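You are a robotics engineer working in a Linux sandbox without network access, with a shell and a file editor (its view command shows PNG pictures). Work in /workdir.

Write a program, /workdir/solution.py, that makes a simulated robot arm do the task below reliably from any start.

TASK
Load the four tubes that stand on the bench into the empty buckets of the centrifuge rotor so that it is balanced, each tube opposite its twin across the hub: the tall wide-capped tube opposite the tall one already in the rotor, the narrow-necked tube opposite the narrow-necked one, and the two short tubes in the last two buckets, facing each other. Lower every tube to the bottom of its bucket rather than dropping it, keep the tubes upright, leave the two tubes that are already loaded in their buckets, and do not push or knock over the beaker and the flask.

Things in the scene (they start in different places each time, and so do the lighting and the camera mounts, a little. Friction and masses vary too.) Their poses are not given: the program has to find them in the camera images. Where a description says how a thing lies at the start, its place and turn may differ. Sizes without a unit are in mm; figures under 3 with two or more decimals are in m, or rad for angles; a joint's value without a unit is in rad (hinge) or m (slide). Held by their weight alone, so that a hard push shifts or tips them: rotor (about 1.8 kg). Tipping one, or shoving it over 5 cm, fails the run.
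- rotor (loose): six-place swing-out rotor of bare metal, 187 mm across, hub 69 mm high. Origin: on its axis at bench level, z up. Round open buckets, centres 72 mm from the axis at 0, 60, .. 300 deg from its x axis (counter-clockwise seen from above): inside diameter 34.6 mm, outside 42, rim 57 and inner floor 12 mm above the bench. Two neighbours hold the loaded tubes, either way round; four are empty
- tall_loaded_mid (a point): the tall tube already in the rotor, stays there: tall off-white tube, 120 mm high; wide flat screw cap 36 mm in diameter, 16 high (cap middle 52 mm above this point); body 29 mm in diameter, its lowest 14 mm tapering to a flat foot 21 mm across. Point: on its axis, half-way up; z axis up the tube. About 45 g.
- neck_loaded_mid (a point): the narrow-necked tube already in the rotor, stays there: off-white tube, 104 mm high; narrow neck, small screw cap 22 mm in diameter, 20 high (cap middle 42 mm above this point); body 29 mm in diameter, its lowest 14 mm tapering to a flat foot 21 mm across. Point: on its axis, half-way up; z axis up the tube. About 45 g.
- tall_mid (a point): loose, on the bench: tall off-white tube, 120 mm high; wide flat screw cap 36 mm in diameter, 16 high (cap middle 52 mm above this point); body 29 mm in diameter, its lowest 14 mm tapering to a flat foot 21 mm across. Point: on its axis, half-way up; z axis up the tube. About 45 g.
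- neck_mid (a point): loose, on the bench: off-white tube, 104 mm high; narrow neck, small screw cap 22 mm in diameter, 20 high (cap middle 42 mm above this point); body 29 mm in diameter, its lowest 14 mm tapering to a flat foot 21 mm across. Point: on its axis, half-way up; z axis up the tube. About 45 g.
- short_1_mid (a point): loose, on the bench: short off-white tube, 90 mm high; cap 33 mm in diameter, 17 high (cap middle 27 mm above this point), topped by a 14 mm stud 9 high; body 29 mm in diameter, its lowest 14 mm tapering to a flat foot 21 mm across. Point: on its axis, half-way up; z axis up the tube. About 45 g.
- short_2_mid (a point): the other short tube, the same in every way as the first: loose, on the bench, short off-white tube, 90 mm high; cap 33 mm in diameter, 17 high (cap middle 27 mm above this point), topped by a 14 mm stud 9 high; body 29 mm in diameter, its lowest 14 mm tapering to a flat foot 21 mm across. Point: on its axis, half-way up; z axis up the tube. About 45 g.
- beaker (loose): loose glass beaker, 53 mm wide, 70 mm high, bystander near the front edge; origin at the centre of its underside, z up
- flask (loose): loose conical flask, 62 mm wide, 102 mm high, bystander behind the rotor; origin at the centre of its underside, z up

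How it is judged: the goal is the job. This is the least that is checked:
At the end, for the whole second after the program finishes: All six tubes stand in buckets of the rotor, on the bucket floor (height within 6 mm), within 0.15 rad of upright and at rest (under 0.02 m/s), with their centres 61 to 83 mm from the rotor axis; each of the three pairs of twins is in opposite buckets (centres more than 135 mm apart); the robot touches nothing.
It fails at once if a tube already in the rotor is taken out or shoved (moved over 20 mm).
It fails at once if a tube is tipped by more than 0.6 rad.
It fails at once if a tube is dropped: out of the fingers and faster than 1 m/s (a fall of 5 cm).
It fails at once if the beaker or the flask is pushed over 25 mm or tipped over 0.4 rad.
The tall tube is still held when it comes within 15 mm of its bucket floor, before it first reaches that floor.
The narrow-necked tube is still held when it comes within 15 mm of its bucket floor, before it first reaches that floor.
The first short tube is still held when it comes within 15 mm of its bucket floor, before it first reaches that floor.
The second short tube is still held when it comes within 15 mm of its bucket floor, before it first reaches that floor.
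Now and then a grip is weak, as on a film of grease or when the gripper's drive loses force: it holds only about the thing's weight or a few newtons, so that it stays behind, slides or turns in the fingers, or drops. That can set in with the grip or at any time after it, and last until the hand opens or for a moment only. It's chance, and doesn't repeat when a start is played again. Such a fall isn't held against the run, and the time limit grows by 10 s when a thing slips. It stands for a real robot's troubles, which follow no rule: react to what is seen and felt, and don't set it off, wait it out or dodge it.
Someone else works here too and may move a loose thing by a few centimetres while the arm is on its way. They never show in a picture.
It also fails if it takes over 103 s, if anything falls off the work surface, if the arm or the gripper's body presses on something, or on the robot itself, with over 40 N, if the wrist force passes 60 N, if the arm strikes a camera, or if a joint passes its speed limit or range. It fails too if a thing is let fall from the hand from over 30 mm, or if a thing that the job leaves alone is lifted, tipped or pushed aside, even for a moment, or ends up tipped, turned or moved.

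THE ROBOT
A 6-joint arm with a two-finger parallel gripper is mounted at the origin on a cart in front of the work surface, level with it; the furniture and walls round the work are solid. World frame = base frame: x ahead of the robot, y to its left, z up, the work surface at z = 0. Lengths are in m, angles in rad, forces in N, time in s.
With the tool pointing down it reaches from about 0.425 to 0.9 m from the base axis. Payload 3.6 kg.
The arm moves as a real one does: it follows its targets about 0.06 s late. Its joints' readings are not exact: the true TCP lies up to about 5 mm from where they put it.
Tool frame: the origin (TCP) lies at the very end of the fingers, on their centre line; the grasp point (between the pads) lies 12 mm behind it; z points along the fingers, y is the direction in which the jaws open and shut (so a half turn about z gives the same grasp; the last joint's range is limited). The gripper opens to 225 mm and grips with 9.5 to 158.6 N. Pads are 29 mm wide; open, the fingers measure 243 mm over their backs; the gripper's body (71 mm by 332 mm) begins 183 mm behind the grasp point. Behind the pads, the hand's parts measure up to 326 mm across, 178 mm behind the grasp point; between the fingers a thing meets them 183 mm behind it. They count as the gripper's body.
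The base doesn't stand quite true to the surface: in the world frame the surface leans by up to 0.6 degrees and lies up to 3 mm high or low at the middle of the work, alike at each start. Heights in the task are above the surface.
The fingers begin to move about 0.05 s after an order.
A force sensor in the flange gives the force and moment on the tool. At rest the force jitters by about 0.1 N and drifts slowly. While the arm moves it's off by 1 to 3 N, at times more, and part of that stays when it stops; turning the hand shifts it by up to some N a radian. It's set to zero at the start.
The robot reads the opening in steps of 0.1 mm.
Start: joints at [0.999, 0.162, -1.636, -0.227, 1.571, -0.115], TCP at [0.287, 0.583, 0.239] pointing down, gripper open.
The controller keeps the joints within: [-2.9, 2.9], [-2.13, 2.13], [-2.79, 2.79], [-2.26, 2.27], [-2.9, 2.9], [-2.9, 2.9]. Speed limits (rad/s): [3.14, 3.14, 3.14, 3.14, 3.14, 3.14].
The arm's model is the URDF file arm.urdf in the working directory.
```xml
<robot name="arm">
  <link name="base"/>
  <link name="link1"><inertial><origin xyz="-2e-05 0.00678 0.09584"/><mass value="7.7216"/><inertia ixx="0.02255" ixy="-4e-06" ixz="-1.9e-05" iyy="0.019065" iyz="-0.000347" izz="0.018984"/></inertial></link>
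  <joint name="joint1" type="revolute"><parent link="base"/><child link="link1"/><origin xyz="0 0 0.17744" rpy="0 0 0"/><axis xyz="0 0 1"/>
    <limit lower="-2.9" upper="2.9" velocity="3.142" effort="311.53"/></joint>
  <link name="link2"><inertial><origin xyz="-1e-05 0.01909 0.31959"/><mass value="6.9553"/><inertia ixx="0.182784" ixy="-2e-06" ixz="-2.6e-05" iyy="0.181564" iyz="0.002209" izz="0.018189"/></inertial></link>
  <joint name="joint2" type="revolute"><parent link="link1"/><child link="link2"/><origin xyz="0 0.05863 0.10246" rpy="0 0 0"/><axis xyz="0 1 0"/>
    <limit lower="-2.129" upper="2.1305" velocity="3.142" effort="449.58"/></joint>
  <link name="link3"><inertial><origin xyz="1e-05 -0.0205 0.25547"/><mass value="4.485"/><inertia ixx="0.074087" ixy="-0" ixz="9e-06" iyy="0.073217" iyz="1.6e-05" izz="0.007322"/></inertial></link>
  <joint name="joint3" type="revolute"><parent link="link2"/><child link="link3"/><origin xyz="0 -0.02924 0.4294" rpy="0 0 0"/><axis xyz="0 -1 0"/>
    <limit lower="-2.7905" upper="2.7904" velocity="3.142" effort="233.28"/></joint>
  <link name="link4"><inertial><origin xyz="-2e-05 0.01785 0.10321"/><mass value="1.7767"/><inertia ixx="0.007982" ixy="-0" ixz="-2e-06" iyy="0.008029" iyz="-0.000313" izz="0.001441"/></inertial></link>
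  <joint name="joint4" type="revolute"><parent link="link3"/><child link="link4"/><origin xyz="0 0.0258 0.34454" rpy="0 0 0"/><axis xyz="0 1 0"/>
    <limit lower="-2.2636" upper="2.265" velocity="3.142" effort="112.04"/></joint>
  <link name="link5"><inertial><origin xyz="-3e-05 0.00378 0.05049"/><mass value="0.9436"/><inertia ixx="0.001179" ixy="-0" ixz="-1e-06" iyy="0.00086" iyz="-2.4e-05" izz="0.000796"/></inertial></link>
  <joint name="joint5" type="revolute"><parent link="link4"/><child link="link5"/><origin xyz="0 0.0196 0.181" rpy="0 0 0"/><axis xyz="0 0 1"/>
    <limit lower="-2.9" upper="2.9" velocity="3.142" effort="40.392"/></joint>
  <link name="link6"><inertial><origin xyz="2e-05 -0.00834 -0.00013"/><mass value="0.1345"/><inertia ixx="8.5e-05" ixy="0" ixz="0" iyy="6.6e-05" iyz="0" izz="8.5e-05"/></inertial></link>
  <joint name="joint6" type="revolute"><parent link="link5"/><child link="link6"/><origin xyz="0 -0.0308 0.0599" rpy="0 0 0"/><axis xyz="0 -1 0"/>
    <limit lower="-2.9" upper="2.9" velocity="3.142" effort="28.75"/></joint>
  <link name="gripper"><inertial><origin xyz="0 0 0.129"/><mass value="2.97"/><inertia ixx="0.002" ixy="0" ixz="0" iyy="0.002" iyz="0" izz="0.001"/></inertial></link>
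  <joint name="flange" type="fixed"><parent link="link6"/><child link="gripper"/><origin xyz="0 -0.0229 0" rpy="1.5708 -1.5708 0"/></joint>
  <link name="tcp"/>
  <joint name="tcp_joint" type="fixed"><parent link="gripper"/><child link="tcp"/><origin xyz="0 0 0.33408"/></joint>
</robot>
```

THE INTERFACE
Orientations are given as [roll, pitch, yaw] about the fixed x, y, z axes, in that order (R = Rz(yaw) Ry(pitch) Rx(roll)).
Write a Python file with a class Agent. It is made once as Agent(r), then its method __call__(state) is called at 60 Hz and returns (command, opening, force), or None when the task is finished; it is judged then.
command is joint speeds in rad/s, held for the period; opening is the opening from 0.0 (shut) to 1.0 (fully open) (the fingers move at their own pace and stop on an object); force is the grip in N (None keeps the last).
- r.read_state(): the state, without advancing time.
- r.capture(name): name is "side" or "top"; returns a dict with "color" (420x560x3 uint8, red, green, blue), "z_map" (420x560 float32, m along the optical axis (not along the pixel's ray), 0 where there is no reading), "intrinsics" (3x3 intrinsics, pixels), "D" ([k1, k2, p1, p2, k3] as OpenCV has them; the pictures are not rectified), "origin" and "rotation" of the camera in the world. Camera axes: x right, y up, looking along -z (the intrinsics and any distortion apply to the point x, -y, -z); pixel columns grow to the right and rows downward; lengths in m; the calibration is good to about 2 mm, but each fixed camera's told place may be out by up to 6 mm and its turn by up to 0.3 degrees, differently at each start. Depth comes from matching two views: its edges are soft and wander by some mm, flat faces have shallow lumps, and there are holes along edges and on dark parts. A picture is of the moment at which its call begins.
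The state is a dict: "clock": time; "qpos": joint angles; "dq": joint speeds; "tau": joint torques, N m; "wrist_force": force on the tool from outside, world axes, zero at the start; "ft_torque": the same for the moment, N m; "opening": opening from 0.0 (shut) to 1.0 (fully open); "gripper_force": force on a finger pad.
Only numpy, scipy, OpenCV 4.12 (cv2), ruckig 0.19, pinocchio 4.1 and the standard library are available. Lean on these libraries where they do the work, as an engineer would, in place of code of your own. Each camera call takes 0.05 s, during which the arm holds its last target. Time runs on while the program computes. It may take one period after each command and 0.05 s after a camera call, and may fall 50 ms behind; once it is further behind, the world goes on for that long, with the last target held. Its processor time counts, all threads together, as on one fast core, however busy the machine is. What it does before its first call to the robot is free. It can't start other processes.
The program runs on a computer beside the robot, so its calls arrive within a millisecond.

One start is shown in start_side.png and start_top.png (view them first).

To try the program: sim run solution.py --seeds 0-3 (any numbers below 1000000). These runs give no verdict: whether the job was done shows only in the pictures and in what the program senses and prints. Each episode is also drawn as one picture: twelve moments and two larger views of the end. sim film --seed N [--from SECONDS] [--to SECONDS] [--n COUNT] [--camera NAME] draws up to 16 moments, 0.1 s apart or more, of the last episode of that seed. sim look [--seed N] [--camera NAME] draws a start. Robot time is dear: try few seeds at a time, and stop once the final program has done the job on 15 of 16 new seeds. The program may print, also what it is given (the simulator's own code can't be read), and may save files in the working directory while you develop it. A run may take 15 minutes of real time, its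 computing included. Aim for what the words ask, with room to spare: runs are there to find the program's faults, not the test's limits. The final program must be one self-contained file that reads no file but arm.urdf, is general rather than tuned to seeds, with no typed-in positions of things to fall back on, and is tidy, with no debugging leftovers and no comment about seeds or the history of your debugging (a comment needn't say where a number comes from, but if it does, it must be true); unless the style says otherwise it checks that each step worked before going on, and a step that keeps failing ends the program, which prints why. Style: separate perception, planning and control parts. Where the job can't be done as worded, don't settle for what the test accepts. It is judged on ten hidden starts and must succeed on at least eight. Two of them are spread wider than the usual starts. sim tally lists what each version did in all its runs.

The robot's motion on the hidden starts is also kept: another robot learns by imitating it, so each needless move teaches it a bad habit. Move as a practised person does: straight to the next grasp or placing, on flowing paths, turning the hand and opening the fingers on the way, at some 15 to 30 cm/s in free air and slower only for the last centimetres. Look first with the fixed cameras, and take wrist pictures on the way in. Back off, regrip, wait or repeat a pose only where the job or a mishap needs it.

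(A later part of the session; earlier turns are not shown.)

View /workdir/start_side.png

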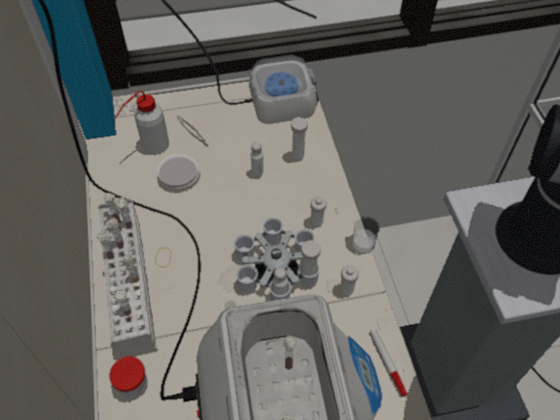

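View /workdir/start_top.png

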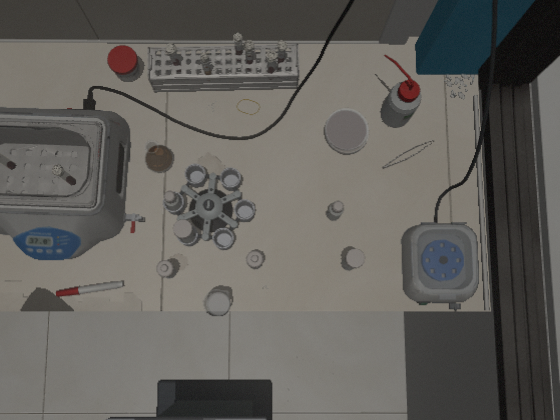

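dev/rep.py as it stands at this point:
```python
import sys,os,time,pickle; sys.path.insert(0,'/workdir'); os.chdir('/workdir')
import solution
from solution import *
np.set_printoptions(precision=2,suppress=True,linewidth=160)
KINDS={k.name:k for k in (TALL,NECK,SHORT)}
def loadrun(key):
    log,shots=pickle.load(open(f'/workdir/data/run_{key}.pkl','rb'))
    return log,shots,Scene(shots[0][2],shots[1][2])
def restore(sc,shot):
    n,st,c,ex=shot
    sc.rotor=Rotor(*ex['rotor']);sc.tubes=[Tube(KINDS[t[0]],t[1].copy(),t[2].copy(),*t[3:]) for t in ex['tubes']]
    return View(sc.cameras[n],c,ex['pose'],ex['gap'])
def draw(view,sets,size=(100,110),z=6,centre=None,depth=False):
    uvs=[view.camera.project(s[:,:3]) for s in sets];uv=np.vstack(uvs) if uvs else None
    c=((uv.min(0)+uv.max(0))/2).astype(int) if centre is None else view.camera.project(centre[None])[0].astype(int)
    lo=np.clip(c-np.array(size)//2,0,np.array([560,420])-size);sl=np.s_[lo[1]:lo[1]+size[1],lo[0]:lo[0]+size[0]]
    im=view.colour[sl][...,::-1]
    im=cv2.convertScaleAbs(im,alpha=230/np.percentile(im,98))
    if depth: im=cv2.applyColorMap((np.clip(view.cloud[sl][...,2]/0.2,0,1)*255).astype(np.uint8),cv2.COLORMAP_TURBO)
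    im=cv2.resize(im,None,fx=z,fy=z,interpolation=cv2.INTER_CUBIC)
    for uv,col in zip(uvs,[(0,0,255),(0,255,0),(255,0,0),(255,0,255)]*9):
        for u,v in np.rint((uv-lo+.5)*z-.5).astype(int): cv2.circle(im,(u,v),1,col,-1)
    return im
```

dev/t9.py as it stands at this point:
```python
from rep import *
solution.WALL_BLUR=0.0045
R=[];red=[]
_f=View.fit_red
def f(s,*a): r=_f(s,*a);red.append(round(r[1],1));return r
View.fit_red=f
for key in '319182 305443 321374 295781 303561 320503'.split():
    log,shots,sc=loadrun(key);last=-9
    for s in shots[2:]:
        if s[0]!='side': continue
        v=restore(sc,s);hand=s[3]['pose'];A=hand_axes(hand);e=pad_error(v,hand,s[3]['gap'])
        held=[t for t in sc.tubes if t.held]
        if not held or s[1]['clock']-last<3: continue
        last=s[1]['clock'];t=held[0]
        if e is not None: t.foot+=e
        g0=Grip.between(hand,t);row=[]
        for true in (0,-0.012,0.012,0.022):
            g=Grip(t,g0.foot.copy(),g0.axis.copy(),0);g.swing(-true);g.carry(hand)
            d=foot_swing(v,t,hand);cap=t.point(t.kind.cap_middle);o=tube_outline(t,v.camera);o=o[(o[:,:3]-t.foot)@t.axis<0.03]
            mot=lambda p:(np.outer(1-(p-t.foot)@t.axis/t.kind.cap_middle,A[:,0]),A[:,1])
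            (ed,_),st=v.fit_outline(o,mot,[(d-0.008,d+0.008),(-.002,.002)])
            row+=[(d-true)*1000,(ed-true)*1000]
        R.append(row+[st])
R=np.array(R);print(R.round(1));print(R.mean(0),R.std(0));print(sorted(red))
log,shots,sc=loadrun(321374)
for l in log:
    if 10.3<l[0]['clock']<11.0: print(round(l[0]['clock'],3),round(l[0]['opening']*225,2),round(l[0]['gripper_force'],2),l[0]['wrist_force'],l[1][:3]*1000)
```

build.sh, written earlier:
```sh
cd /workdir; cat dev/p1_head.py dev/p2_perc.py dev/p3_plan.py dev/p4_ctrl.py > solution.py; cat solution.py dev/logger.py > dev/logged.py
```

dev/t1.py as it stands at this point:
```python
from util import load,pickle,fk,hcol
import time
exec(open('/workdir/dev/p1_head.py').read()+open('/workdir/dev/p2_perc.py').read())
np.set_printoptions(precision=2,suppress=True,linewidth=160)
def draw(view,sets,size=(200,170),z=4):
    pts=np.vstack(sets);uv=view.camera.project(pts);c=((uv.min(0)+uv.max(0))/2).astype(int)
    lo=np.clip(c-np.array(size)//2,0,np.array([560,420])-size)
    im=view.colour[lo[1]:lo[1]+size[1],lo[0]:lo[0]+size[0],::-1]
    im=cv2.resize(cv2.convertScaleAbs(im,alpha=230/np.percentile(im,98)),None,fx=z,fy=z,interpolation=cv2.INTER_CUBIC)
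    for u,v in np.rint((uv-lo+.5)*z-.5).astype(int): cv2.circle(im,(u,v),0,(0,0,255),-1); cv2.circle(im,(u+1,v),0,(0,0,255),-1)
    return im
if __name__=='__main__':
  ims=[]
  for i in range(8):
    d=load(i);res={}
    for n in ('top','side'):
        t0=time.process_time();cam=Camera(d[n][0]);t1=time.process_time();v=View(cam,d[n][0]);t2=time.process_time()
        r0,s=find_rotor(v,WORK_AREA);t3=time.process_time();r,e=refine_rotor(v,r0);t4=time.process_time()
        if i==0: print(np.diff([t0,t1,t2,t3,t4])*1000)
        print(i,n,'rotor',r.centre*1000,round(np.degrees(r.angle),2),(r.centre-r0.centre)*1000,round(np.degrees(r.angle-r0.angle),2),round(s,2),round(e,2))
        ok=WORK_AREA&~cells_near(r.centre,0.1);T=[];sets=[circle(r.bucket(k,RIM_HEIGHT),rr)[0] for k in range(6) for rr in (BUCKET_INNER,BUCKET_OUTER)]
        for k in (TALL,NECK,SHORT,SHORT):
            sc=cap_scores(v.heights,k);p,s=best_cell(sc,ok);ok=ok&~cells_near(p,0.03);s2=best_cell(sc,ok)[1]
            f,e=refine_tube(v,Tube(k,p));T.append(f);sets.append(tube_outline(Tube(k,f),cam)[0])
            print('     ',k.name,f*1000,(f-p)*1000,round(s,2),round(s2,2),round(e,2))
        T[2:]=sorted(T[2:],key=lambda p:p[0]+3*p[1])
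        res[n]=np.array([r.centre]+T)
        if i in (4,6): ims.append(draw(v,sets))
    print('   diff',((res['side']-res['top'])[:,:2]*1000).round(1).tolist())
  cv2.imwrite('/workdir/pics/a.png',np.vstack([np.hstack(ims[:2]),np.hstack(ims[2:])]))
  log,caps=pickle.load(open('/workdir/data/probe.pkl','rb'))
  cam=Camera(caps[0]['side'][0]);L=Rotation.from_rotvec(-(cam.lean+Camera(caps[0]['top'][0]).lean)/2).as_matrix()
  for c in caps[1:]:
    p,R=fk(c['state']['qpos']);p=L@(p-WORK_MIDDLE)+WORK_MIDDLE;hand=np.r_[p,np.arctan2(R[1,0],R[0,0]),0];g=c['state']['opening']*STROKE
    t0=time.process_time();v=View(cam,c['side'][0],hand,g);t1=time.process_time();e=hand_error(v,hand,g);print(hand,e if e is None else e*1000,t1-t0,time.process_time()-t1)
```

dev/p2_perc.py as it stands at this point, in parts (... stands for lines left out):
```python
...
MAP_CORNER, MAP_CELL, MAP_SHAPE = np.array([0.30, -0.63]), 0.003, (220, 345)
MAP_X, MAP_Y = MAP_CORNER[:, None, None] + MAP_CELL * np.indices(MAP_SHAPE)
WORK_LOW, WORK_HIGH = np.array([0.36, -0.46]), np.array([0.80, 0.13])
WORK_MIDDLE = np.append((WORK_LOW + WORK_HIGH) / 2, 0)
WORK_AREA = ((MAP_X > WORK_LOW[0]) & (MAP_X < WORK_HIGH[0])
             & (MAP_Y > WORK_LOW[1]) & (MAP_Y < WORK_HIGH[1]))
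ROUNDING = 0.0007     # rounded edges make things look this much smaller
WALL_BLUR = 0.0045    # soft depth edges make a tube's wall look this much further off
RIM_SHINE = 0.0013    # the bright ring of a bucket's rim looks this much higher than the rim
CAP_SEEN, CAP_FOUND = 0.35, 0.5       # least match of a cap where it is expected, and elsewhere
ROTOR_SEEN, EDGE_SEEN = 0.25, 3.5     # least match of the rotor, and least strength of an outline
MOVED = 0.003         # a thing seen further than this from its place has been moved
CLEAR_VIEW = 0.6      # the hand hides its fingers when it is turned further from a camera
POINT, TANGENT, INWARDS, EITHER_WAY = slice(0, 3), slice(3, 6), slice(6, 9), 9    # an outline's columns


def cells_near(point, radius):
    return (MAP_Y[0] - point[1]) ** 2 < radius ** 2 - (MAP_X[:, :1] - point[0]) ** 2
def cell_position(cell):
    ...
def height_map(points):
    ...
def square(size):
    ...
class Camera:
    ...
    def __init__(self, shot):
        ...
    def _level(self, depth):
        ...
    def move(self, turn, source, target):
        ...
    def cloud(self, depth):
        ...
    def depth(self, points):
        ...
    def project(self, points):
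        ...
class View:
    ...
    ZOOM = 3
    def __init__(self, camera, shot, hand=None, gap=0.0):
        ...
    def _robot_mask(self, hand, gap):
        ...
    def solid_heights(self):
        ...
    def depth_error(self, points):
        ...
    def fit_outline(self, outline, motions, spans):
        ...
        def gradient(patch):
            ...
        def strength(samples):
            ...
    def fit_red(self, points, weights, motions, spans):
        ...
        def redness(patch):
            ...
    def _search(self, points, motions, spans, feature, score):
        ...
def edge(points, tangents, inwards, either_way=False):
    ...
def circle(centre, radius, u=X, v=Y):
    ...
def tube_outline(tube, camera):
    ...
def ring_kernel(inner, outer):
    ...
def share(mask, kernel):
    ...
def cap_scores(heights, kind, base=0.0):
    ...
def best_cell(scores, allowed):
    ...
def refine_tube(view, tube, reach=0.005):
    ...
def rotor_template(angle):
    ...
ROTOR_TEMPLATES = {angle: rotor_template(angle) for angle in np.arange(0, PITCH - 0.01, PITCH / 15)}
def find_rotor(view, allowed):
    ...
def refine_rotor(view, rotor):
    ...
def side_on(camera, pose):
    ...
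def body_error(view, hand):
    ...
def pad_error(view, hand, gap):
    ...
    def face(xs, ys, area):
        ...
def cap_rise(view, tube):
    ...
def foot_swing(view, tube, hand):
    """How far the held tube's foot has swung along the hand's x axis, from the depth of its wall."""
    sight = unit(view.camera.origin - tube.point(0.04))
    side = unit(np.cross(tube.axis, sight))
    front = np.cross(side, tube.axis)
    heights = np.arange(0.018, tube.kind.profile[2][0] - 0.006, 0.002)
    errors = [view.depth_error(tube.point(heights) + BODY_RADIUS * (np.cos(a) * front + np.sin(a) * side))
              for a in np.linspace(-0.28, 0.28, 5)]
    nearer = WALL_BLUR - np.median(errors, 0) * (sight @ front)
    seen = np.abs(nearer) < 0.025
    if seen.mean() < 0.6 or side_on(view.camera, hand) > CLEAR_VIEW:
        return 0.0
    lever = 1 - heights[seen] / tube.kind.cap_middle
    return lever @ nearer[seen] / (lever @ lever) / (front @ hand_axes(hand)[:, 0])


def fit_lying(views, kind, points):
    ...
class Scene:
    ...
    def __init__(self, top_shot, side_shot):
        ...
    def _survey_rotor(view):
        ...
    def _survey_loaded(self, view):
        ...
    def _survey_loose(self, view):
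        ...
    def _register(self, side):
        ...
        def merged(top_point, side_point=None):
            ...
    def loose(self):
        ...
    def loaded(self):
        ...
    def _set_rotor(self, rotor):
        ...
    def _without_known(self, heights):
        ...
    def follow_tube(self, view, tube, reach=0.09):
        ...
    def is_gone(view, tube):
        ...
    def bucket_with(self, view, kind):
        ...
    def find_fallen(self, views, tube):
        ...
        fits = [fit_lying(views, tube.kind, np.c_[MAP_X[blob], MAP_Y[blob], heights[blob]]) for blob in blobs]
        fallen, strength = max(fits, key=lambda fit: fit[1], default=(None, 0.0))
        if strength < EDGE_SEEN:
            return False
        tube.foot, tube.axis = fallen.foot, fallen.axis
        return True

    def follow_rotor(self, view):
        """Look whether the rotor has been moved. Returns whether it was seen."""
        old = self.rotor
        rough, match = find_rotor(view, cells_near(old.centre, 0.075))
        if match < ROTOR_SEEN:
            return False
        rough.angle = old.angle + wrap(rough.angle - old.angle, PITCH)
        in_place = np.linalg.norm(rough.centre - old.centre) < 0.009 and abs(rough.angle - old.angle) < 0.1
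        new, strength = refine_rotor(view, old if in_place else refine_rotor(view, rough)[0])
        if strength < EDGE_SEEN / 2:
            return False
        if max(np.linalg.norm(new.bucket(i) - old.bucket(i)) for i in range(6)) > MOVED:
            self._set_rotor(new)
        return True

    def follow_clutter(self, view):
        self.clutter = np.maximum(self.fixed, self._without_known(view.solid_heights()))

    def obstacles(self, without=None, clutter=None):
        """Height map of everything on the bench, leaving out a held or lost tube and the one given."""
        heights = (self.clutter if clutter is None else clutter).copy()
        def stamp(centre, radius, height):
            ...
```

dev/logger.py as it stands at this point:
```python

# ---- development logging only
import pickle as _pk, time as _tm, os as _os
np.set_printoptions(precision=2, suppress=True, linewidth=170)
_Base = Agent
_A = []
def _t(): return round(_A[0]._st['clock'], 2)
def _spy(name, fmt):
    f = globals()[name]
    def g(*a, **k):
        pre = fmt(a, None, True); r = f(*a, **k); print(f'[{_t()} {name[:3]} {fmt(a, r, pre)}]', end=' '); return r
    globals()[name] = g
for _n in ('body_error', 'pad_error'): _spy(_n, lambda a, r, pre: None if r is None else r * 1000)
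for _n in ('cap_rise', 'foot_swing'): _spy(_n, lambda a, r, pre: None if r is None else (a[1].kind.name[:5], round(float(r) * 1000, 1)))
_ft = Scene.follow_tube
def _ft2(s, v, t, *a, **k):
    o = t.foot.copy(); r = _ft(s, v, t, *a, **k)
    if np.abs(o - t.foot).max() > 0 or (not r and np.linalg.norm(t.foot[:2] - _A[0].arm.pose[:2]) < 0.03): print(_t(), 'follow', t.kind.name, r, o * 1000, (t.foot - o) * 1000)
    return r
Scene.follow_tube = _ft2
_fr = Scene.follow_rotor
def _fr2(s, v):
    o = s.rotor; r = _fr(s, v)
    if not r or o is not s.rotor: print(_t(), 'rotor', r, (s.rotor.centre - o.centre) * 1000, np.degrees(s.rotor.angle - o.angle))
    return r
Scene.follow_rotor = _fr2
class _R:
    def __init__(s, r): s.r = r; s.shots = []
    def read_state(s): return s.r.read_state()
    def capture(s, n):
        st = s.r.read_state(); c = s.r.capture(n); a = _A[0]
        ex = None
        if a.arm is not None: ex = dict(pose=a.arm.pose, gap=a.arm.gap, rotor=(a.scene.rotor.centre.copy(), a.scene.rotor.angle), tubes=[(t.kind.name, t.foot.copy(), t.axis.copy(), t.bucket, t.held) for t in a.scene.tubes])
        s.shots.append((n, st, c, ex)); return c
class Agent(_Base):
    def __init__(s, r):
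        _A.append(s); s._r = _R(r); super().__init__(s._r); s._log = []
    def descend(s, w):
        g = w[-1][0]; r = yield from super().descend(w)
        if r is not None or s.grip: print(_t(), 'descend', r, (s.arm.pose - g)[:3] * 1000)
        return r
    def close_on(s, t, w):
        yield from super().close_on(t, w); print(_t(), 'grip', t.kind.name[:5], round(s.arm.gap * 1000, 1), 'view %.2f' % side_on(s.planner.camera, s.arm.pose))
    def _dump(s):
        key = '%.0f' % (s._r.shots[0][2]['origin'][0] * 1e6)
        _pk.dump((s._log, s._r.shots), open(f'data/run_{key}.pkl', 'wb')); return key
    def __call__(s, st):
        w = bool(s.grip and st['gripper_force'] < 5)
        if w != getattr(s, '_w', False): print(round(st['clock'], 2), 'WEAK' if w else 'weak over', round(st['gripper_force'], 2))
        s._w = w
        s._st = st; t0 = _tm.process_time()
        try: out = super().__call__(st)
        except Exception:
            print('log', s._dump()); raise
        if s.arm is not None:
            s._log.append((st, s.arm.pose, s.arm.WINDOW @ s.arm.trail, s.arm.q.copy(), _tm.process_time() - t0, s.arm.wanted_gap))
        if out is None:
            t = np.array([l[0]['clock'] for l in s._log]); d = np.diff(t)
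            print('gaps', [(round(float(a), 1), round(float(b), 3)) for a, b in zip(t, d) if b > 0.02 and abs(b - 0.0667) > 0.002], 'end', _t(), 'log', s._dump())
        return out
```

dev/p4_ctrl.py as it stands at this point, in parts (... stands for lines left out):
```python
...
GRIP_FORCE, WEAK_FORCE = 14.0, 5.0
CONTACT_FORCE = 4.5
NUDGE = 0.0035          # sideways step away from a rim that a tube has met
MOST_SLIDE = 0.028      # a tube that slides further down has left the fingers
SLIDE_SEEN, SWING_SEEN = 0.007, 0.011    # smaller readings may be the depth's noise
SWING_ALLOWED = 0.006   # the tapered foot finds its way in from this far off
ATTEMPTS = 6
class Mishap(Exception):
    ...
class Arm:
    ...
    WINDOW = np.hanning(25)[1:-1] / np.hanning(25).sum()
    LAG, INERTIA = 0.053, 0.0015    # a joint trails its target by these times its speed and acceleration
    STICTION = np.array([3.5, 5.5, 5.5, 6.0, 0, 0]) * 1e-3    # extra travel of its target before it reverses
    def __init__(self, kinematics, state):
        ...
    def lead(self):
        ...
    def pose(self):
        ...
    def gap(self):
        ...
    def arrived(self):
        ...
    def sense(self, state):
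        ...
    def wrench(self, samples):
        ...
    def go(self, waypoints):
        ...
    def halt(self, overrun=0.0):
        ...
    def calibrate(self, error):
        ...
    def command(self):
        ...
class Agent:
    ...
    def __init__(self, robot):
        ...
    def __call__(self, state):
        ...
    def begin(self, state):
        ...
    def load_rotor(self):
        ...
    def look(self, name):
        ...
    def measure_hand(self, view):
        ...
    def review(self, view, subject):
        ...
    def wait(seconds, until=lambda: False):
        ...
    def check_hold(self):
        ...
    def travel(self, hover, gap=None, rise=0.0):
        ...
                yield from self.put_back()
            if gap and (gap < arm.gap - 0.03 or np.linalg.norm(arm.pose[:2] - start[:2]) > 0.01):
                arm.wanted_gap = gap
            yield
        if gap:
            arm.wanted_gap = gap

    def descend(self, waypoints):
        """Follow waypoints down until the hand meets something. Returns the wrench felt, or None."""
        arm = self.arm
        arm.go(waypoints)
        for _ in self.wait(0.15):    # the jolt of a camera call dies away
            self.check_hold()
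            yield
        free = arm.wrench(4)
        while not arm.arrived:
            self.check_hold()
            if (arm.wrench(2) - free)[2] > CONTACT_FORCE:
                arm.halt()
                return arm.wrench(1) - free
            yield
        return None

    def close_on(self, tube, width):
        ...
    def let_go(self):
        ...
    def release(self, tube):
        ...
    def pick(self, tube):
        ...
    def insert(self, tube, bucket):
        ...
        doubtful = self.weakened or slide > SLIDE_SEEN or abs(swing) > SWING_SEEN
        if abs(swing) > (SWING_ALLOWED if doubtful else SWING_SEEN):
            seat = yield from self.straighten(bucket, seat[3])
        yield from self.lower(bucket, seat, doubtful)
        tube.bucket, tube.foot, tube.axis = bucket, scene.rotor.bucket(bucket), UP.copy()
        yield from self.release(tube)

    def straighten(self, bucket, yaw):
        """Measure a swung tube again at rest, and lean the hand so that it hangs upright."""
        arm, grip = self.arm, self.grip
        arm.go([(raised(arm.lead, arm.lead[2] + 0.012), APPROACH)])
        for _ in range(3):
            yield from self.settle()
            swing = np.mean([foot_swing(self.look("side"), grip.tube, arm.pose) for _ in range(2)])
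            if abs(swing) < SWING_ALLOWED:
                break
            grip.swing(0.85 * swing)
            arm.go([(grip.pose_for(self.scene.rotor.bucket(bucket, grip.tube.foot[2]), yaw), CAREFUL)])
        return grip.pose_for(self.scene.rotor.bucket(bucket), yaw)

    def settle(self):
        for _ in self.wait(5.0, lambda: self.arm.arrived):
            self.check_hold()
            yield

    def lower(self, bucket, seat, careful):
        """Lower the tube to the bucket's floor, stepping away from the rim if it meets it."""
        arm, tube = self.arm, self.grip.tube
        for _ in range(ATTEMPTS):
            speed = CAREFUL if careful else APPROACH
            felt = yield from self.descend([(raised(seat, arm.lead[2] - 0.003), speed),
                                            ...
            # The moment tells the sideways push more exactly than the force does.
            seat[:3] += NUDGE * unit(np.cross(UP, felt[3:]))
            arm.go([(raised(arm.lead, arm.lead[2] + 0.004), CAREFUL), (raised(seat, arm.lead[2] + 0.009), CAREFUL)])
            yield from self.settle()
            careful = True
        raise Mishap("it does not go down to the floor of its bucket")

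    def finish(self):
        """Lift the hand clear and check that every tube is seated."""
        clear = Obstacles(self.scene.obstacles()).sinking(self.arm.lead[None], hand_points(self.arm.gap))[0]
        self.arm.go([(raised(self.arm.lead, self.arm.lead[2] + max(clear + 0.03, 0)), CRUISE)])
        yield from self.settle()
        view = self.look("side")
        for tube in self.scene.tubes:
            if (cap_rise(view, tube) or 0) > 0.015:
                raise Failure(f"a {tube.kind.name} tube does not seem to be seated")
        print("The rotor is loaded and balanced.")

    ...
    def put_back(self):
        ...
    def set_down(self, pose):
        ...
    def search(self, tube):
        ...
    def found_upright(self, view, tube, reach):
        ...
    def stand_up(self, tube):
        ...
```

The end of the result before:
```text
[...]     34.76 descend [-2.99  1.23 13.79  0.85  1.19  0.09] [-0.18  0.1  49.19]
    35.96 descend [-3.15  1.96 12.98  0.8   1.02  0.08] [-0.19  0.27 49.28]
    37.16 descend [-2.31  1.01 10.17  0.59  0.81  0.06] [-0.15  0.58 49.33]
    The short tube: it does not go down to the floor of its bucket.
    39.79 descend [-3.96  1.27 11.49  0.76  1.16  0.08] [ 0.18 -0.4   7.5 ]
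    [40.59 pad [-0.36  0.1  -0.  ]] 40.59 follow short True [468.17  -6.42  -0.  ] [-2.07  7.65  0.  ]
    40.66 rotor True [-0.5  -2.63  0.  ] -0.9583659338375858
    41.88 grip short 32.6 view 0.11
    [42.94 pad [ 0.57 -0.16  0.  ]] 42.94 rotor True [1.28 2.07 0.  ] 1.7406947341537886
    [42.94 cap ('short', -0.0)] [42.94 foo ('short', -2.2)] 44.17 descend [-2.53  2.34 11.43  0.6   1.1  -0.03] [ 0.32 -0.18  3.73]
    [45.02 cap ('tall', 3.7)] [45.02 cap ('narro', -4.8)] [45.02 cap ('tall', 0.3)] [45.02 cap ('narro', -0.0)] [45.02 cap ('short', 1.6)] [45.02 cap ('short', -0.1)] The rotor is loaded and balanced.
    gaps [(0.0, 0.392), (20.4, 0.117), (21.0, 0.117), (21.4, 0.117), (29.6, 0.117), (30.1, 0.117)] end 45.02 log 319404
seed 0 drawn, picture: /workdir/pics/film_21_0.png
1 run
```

```bash
cd /workdir && cat > dev/t9.py <<'E'
from rep import *
def swing2(view,tube,hand,lo,hi,mode):
    sight=unit(view.camera.origin-tube.point(0.04));side=unit(np.cross(tube.axis,sight));front=np.cross(side,tube.axis)
    h=np.arange(lo,tube.kind.profile[2][0]-hi,0.002)
    E=np.array([view.depth_error(tube.point(h)+BODY_RADIUS*front+a*side) for a in np.linspace(-.006,.006,7)])
    n=-(np.nanmedian(E[1:6],0) if mode==0 else np.nanmin(E,0) if mode==1 else np.sort(E,0)[1])*(sight@front)
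    lever=1-h/tube.kind.cap_middle
    return lever@n/(lever@lever)*1000, lever.sum()/(lever@lever)
R=[];K=[];ROT=[];W=[]
V=[(lo,hi,m) for lo in (0.014,0.02,0.026) for hi in (0.006,0.016) for m in (0,1)]
for key in '319182 305443 321374 295781 303561 320503 319404'.split():
    log,shots,sc=loadrun(key);last=-9;r0=sc.rotor
    for s in shots[2:]:
        if s[0]!='side': continue
        v=restore(sc,s);hand=s[3]['pose'];e=pad_error(v,hand,s[3]['gap'])
        rough,match=find_rotor(v,cells_near(r0.centre,0.075));new,st=refine_rotor(v,r0)
        ROT.append((match,np.linalg.norm(rough.centre-r0.centre)*1000,wrap(rough.angle-r0.angle,PITCH),st,max(np.linalg.norm(new.bucket(i)-r0.bucket(i)) for i in range(6))*1000,s[1]['clock'],int(key)))
        held=[t for t in sc.tubes if t.held]
        if not held or s[1]['clock']-last<3 or (key=='319404' and 10<s[1]['clock']<40): continue
        last=s[1]['clock'];t=held[0]
        if e is not None: t.foot+=e
        o=[swing2(v,t,hand,*x) for x in V];R.append([a for a,b in o]);W.append([b for a,b in o]);K.append(t.kind.name)
R=np.array(R);W=np.array(W);K=np.array(K)
for j,x in enumerate(V):
    b=(R[:,j]/W[:,j]).mean();r=R[:,j]-b*W[:,j];print(x,'bias %.1f std %.1f max %.1f'%(b,r.std(),abs(r).max()),[(round(r[K==k].mean(),1),round(r[K==k].std(),1)) for k in KINDS])
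ROT=np.array(ROT);print(ROT[(ROT[:,4]>1.5)|(ROT[:,0]<0.33)]);print(np.percentile(ROT[:,:5],[0,10,50,90,100],axis=0))
E
cd dev; python3 t9.py | sed 's/np.float64//g'
```

```text
(0.014, 0.006, 0) bias -6.2 std 5.1 max 11.3 [((-0.2), (3.7)), ((0.5), (4.7)), ((-0.2), (5.8))]
(0.014, 0.006, 1) bias -4.8 std 4.5 max 10.6 [((-0.4), (3.5)), ((-0.1), (4.4)), ((0.2), (4.9))]
(0.014, 0.016, 0) bias -6.4 std 5.1 max 11.4 [((0.1), (3.7)), ((0.5), (4.7)), ((-0.3), (5.8))]
(0.014, 0.016, 1) bias -5.0 std 4.5 max 10.4 [((-0.3), (3.5)), ((-0.1), (4.4)), ((0.2), (4.9))]
(0.02, 0.006, 0) bias -4.6 std 3.9 max 9.7 [((-0.2), (2.7)), ((0.5), (3.7)), ((-0.2), (4.4))]
(0.02, 0.006, 1) bias -3.6 std 3.5 max 8.9 [((-0.2), (2.5)), ((0.1), (3.5)), ((0.1), (3.8))]
(0.02, 0.016, 0) bias -4.7 std 3.8 max 9.1 [((-0.0), (2.6)), ((0.5), (3.6)), ((-0.3), (4.3))]
(0.02, 0.016, 1) bias -3.6 std 3.4 max 8.3 [((-0.1), (2.5)), ((0.1), (3.4)), ((0.0), (3.7))]
(0.026, 0.006, 0) bias -4.1 std 3.6 max 9.7 [((-0.1), (2.1)), ((0.2), (3.7)), ((-0.1), (4.0))]
(0.026, 0.006, 1) bias -3.2 std 3.4 max 9.3 [((-0.2), (2.0)), ((0.0), (3.5)), ((0.1), (3.9))]
(0.026, 0.016, 0) bias -4.2 std 3.4 max 9.0 [((-0.1), (2.0)), ((0.3), (3.5)), ((-0.1), (3.8))]
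(0.026, 0.016, 1) bias -3.2 std 3.2 max 8.7 [((-0.2), (1.9)), ((-0.0), (3.3)), ((0.1), (3.6))]
[[     0.31      9.91      0.05      9.36      0.75      2.97 305443.  ]
 [     0.17     47.19     -0.37     13.16      1.28      3.16 321374.  ]
 [     0.2       6.06     -0.05     14.04      0.36      3.41 303561.  ]
 [     0.41      8.45      0.04      6.22      1.88     21.01 319404.  ]
 [     0.42      8.45     -0.03      5.91      1.54     21.44 319404.  ]
 [     0.42      5.59      0.04      7.11      1.79     29.61 319404.  ]
 [     0.32      5.27      0.04      5.2       3.85     40.59 319404.  ]
 [     0.43      5.59      0.04      7.94      1.79     42.94 319404.  ]
 [     0.45      5.59      0.04      7.05      1.52     45.02 319404.  ]]
[[ 0.17  1.22 -0.37  5.2   0.1 ]
 [ 0.37  3.9  -0.03  6.44  0.29]
 [ 0.49  5.59 -0.02  7.95  0.6 ]
 [ 0.56  8.45  0.04 11.14  1.03]
 [ 0.62 47.19  0.05 14.04  3.85]]
```

```bash
cd /workdir && cat > dev/ed.py <<'E'
def sub(path,pairs):
    s=open(path).read()
    for a,b in pairs:
        assert a in s,(path,a)
        s=s.replace(a,b)
    open(path,'w').write(s)
def cut(path,a,b,new):
    s=open(path).read();i=s.index(a);j=s.index(b,i) if b else len(s)
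    open(path,'w').write(s[:i]+new+s[j:])
P1,P2,P3,P4=['/workdir/dev/'+n for n in ('p1_head.py','p2_perc.py','p3_plan.py','p4_ctrl.py')]
E
cd dev && python3 - <<'E'
from ed import *
sub(P2,[("WALL_BLUR = 0.0045","WALL_BLUR = 0.0034")])
cut(P2,"    heights = np.arange(0.018","    seen = np.abs(nearer)",'''    heights = np.arange(0.024, tube.kind.profile[2][0] - 0.012, 0.002)
    errors = [view.depth_error(tube.point(heights) + BODY_RADIUS * front + offset * side)
              for offset in np.linspace(-0.006, 0.006, 7)]
    nearer = WALL_BLUR - np.fmin.reduce(errors) * (sight @ front)
''')
cut(P2,"    def follow_rotor","    def follow_clutter",'''    def follow_rotor(self, view):
        """Look whether the rotor has been moved, if enough of it is in sight."""
        old = self.rotor
        rough, match = find_rotor(view, cells_near(old.centre, 0.075))
        if match < ROTOR_SEEN:
            return
        rough.angle = old.angle + wrap(rough.angle - old.angle, PITCH)
        fits = [refine_rotor(view, old)]
        if np.linalg.norm(rough.centre - old.centre) > 0.008 or abs(rough.angle - old.angle) > 0.07:
            fits.append(refine_rotor(view, refine_rotor(view, rough)[0]))
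        new = max(fits, key=lambda fit: fit[1])[0]
        if max(np.linalg.norm(new.bucket(i) - old.bucket(i)) for i in range(6)) > MOVED:
            self._set_rotor(new)

''')
sub(P2,[("ROTOR_SEEN, EDGE_SEEN = 0.25, 3.5","ROTOR_SEEN, EDGE_SEEN = 0.34, 3.5"),("MOVED = 0.003         # a thing seen further than this from its place has been moved","MOVED = 0.0025        # a bucket seen further than this from its place has been moved")])
sub('logger.py',[("if not r or o is not s.rotor:","if o is not s.rotor:")])
cut(P4,"    def straighten","    def finish",'''    def straighten(self, bucket, yaw, least=SWING_ALLOWED):
        """Measure the tube's swing at rest above its bucket and lean the hand so that it is upright."""
        arm, grip = self.arm, self.grip
        arm.go([(raised(arm.lead, arm.lead[2] + 0.014), APPROACH)])
        for _ in range(3):
            yield from self.settle()
            views = [self.look("side") for _ in range(3)]
            self.measure_hand(views[0])
            self.scene.follow_rotor(views[0])
            swing = np.mean([foot_swing(view, grip.tube, arm.pose) for view in views])
            if abs(swing) > least:
                grip.swing(swing)
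            if abs(swing) < SWING_SEEN:
                break
            arm.go([(grip.pose_for(self.scene.rotor.bucket(bucket, grip.tube.foot[2]), yaw), APPROACH)])
        seat = grip.pose_for(self.scene.rotor.bucket(bucket), yaw)
        return seat

    def lower(self, bucket, seat, careful):
        """Lower the tube to the bucket's floor, and aim again if it meets the rim."""
        arm, grip = self.arm, self.grip
        for tries_left in (2, 1, 0):
            speed = CAREFUL if careful else APPROACH
            felt = yield from self.descend([(raised(seat, arm.lead[2] - 0.003), speed),
                                            (raised(seat, seat[2] + 0.003), speed),
                                            (raised(seat, seat[2] - 0.005), TOUCH)])
            short_by = arm.pose[2] - seat[2]
            if felt is not None and short_by < 0.005:
                return
            if short_by < MOST_SLIDE:    # the tube may have slid in the fingers, either way
                rise = cap_rise(self.look("side"), Tube(grip.tube.kind, self.scene.rotor.bucket(bucket)))
                if rise is None or rise < 0.009:
                    return
                grip.foot += (rise - short_by) * grip.axis
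                break
            if not tries_left:
                break
            push = np.cross(UP, felt[3:]) / SENSOR_HEIGHT    # more exact than the force sideways
            if np.linalg.norm(push) > 0.42 * felt[2]:        # the tapered foot is on the rim's edge
                seat[:3] += NUDGE * unit(push)
                arm.go([(raised(arm.lead, arm.lead[2] + 0.008), CAREFUL)])
                yield from self.settle()
            else:
                seat = yield from self.straighten(bucket, seat[3], least=0)
            careful = True
        raise Mishap("it does not go down to the floor of its bucket")

''')
sub(P4,[('''        seat = grip.pose_for(self.scene.rotor.bucket(bucket), yaw)
        return seat
''','''        return grip.pose_for(self.scene.rotor.bucket(bucket), yaw)
'''),("NUDGE = ","SENSOR_HEIGHT = 0.41    # about how far the force sensor is above a held tube's foot\nNUDGE = "),
("    def descend(self",'''    def settle(self):
        for _ in self.wait(8.0, lambda: self.arm.arrived):
            self.check_hold()
            yield

    def descend(self''')])
E
cd ..; sh dev/build.sh; cat > dev/mk.sh <<'E'
cd /workdir; sh dev/build.sh; cat dev/logged.py dev/inject.py > dev/exp.py; echo "PLAN=$1" >> dev/exp.py
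E
sh dev/mk.sh "{1:('side',0.0045),2:('drop',0.03)}"; sim run dev/exp.py --seeds 5-6
```

```text
seed 5: ran (15.35 s, 0.3 s of it while the program computed)
  peaks (forces smoothed over 0.04 s; joint_speed as a share of its limit): {'wrist_N': 9.05, 'joint_speed': 0.32}
  printed:
    [2.9 bod [-0.33 -0.66 -3.79]] [2.9 pad [-2.63  1.29 -0.  ]] INJECT ('side', 0.0045)
    4.25 grip short 32.6 view 0.05
    [5.53 pad [ 1.75 -0.67  0.  ]] [5.53 cap ('short', 2.7)] [5.53 foo ('short', -0.0)] 6.77 descend [-1.83  0.58 10.72  0.45  0.47 -0.01] [ 0.28 -0.02  3.81]
    [8.52 pad [ 2.78 -1.07  0.  ]] 8.58 rotor None [-0.56  0.27  0.  ] 2.223530091370393
    INJECT ('drop', 0.03)
    9.75 grip short 32.8 view 0.14
    now [ 0.51 -0.22  0.14  1.2   0.  ]
    The short tube: it slipped out of the fingers.
    10.97 follow short False [ 472.03 -149.17    0.  ] [0. 0. 0.]
    The short tube: it has fallen over.
    Stopped: the short tube has fallen where the hand cannot take it.
    gaps [(0.0, 0.367), (13.4, 0.117)] end 13.9 log 295781
seed 6: ran (16.93 s, 0.35 s of it while the program computed)
  peaks (forces smoothed over 0.04 s; joint_speed as a share of its limit): {'wrist_N': 6.59, 'joint_speed': 0.26}
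  printed:
    [3.43 bod [ 0.78  2.71 -3.74]] [3.43 pad [-0.27  0.08 -0.  ]] INJECT ('side', 0.0045)
    4.75 grip tall 35.4 view 0.09
    [6.13 pad [-0.52  0.15 -0.  ]] [6.13 cap ('tall', 1.5)] [6.13 foo ('tall', 2.1)] 7.38 descend [-0.16 -0.17  9.3   0.11  0.18 -0.02] [ 0.27 -0.21  3.48]
    [9.05 pad [ 2.4  -0.69  0.  ]] INJECT ('drop', 0.03)
    10.23 grip narro 21.7 view 0.12
    now [ 0.53 -0.32  0.16  1.29 -0.  ]
    The narrow-necked tube: it slipped out of the fingers.
    The narrow-necked tube: it has fallen over.
    Stopped: the narrow-necked tube has fallen where the hand cannot take it.
    gaps [(0.0, 0.4), (14.5, 0.117), (15.0, 0.117)] end 15.47 log 303561
seed 5 drawn, picture: /workdir/pics/film_23_5.png
seed 6 drawn, picture: /workdir/pics/film_23_6.png
2 run
```

```bash
cd /workdir && cat > dev/t10.py <<'E'
from rep import *
ims=[]
for key in sys.argv[1:]:
    log,shots,sc=loadrun(key)
    vs=[restore(sc,s) for s in shots[-2:]];t=[t for t in sc.tubes if t.bucket is None and np.allclose(t.foot,[x for x in shots[-1][3]['tubes'] if np.allclose(x[1],t.foot)][0][1]) and not t.standing][0]
    print(t)
    ims.append(np.hstack([draw(v,[tube_outline(t,v.camera)],size=(160,140),z=5) for v in vs]))
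    T=np.array([l[0]['clock'] for l in log]);M=np.array([l[0]['ft_torque'] for l in log]);F=np.array([l[0]['wrist_force'] for l in log]);m=(T>5.8)&(T<7.4)
    print(np.c_[T,F,M,[l[1][2]*1000 for l in log]][m][::4])
cv2.imwrite('pics/a.png',np.vstack(ims))
E
cd dev; python3 t10.py 295781 303561
```

View /workdir/pics/a.png

```text
Tube(kind=Kind(name='short', profile=((0, 0.0105), (0.014, 0.0145), (0.064, 0.0145), (0.064, 0.0165), (0.081, 0.0165), (0.081, 0.007), (0.09, 0.007)), cap_radius=0.0165, cap_bottom=0.064, cap_top=0.081, hold=0.059), foot=array([ 0.49, -0.2 ,  0.01]), axis=array([-0.11,  0.99,  0.04]), bucket=None, held=False, touched=False, lost=False)
[[  5.82  -0.07  -1.18   1.45  -0.04   0.02   0.03 122.24]
 [  5.88  -0.14  -0.17   0.79   0.01   0.04   0.   117.56]
 [  5.95  -0.34  -0.88   0.53  -0.1    0.04   0.01 112.85]
 [  6.02   1.79  -0.09   0.3   -0.25  -0.87   0.   108.08]
 [  6.08   3.68  -1.07   1.53  -0.28  -1.09   0.03 103.43]
 [  6.15   1.66  -0.23   0.16  -0.06  -0.7    0.03  98.05]
 [  6.22   1.94  -0.71   0.88  -0.1   -0.87   0.03  93.14]
 [  6.28   2.02  -0.37   0.42  -0.1   -0.92   0.04  88.22]
 [  6.35   2.93  -0.91  -0.02  -0.07  -0.91   0.03  83.28]
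 [  6.42   2.54   0.3   -0.17  -0.02  -0.9   -0.01  78.8 ]
 [  6.48   3.26  -0.58  -0.42  -0.05  -0.94   0.03  75.37]
 [  6.55   2.57  -0.76   0.14  -0.16  -0.89   0.02  73.21]
 [  6.62   2.12  -0.71  -0.33  -0.13  -0.73   0.04  71.9 ]
 [  6.68   2.29  -0.52   0.42  -0.03  -0.66   0.05  70.9 ]
 [  6.75   0.84  -1.31   5.3    0.08  -0.38   0.05  69.99]
 [  6.82   0.68   0.25   8.5    0.3    0.22   0.03  69.94]
 [  6.88   0.22  -0.87   0.61  -0.09   0.06   0.03  69.65]
 [  6.95   0.97  -0.01   0.29  -0.    -0.06   0.02  69.26]
 [  7.02  -0.52   0.05  -1.17   0.06   0.09   0.02  69.69]
 [  7.08  -0.36  -0.9   -3.03  -0.04  -0.01   0.02  71.93]
 [  7.15  -0.58  -0.69  -3.16  -0.06  -0.08   0.04  77.99]
 [  7.22   0.04  -0.81  -3.03  -0.02  -0.02   0.02  88.51]
 [  7.28   0.31   1.52  -0.52   0.27  -0.09   0.01 103.04]
 [  7.35   0.75   3.37   2.03   0.42  -0.09   0.01 118.02]]
Tube(kind=Kind(name='narrow-necked', profile=((0, 0.0105), (0.014, 0.0145), (0.072, 0.0145), (0.08, 0.009), (0.084, 0.009), (0.084, 0.011), (0.104, 0.011)), cap_radius=0.011, cap_bottom=0.084, cap_top=0.104, hold=0.08), foot=array([ 0.52, -0.29, -0.  ]), axis=array([0.17, 0.56, 0.81]), bucket=None, held=False, touched=False, lost=False)
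[[  5.82  -1.45  -0.22   1.85  -0.02   0.01  -0.01 192.19]
 [  5.88  -1.6    0.09  -0.35  -0.06   0.27   0.02 189.11]
 [  5.95  -2.94  -0.56   0.65  -0.2    0.37   0.   185.56]
 [  6.02  -4.38  -2.14   0.88  -0.22   0.41  -0.02 181.43]
 [  6.08  -2.35  -1.     1.39  -0.11   0.17  -0.01 176.14]
 [  6.2   -1.44   0.66  -1.15   0.04   0.07  -0.   168.55]
 [  6.27  -1.22   0.51   2.03   0.01   0.04  -0.02 165.28]
 [  6.33  -1.07   0.72   0.28   0.03   0.04  -0.01 160.92]
 [  6.4   -2.1    0.24   0.04   0.01   0.06  -0.06 156.17]
 [  6.47  -1.54  -1.85  -0.29  -0.19   0.11  -0.04 151.27]
 [  6.53  -1.96  -0.24  -0.2    0.     0.07  -0.06 146.42]
 [  6.6   -0.68  -0.58  -0.06  -0.02   0.04  -0.   141.53]
 [  6.67  -1.07   0.5    0.05   0.05   0.05  -0.02 136.61]
 [  6.73  -0.2    1.04   0.5    0.03   0.02  -0.01 131.7 ]
 [  6.8   -0.56   0.75   0.7    0.04   0.04  -0.01 126.73]
 [  6.87  -0.56   0.1    0.14   0.02   0.02  -0.02 121.77]
 [  6.93  -0.6    0.43   0.98   0.02   0.03  -0.01 116.84]
 [  7.    -1.69   0.07  -0.12   0.    -0.02  -0.03 112.28]
 [  7.07  -1.08   0.55  -0.09  -0.01  -0.14  -0.03 108.69]
 [  7.13  -0.68  -0.12   0.02  -0.05  -0.23  -0.03 106.29]
 [  7.2   -0.41  -0.39   0.31  -0.05  -0.2   -0.03 104.9 ]
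 [  7.27  -0.42   0.21   0.79  -0.05  -0.23  -0.02 103.87]
 [  7.33  -0.05   0.39   1.29  -0.05  -0.3   -0.02 102.93]]
```

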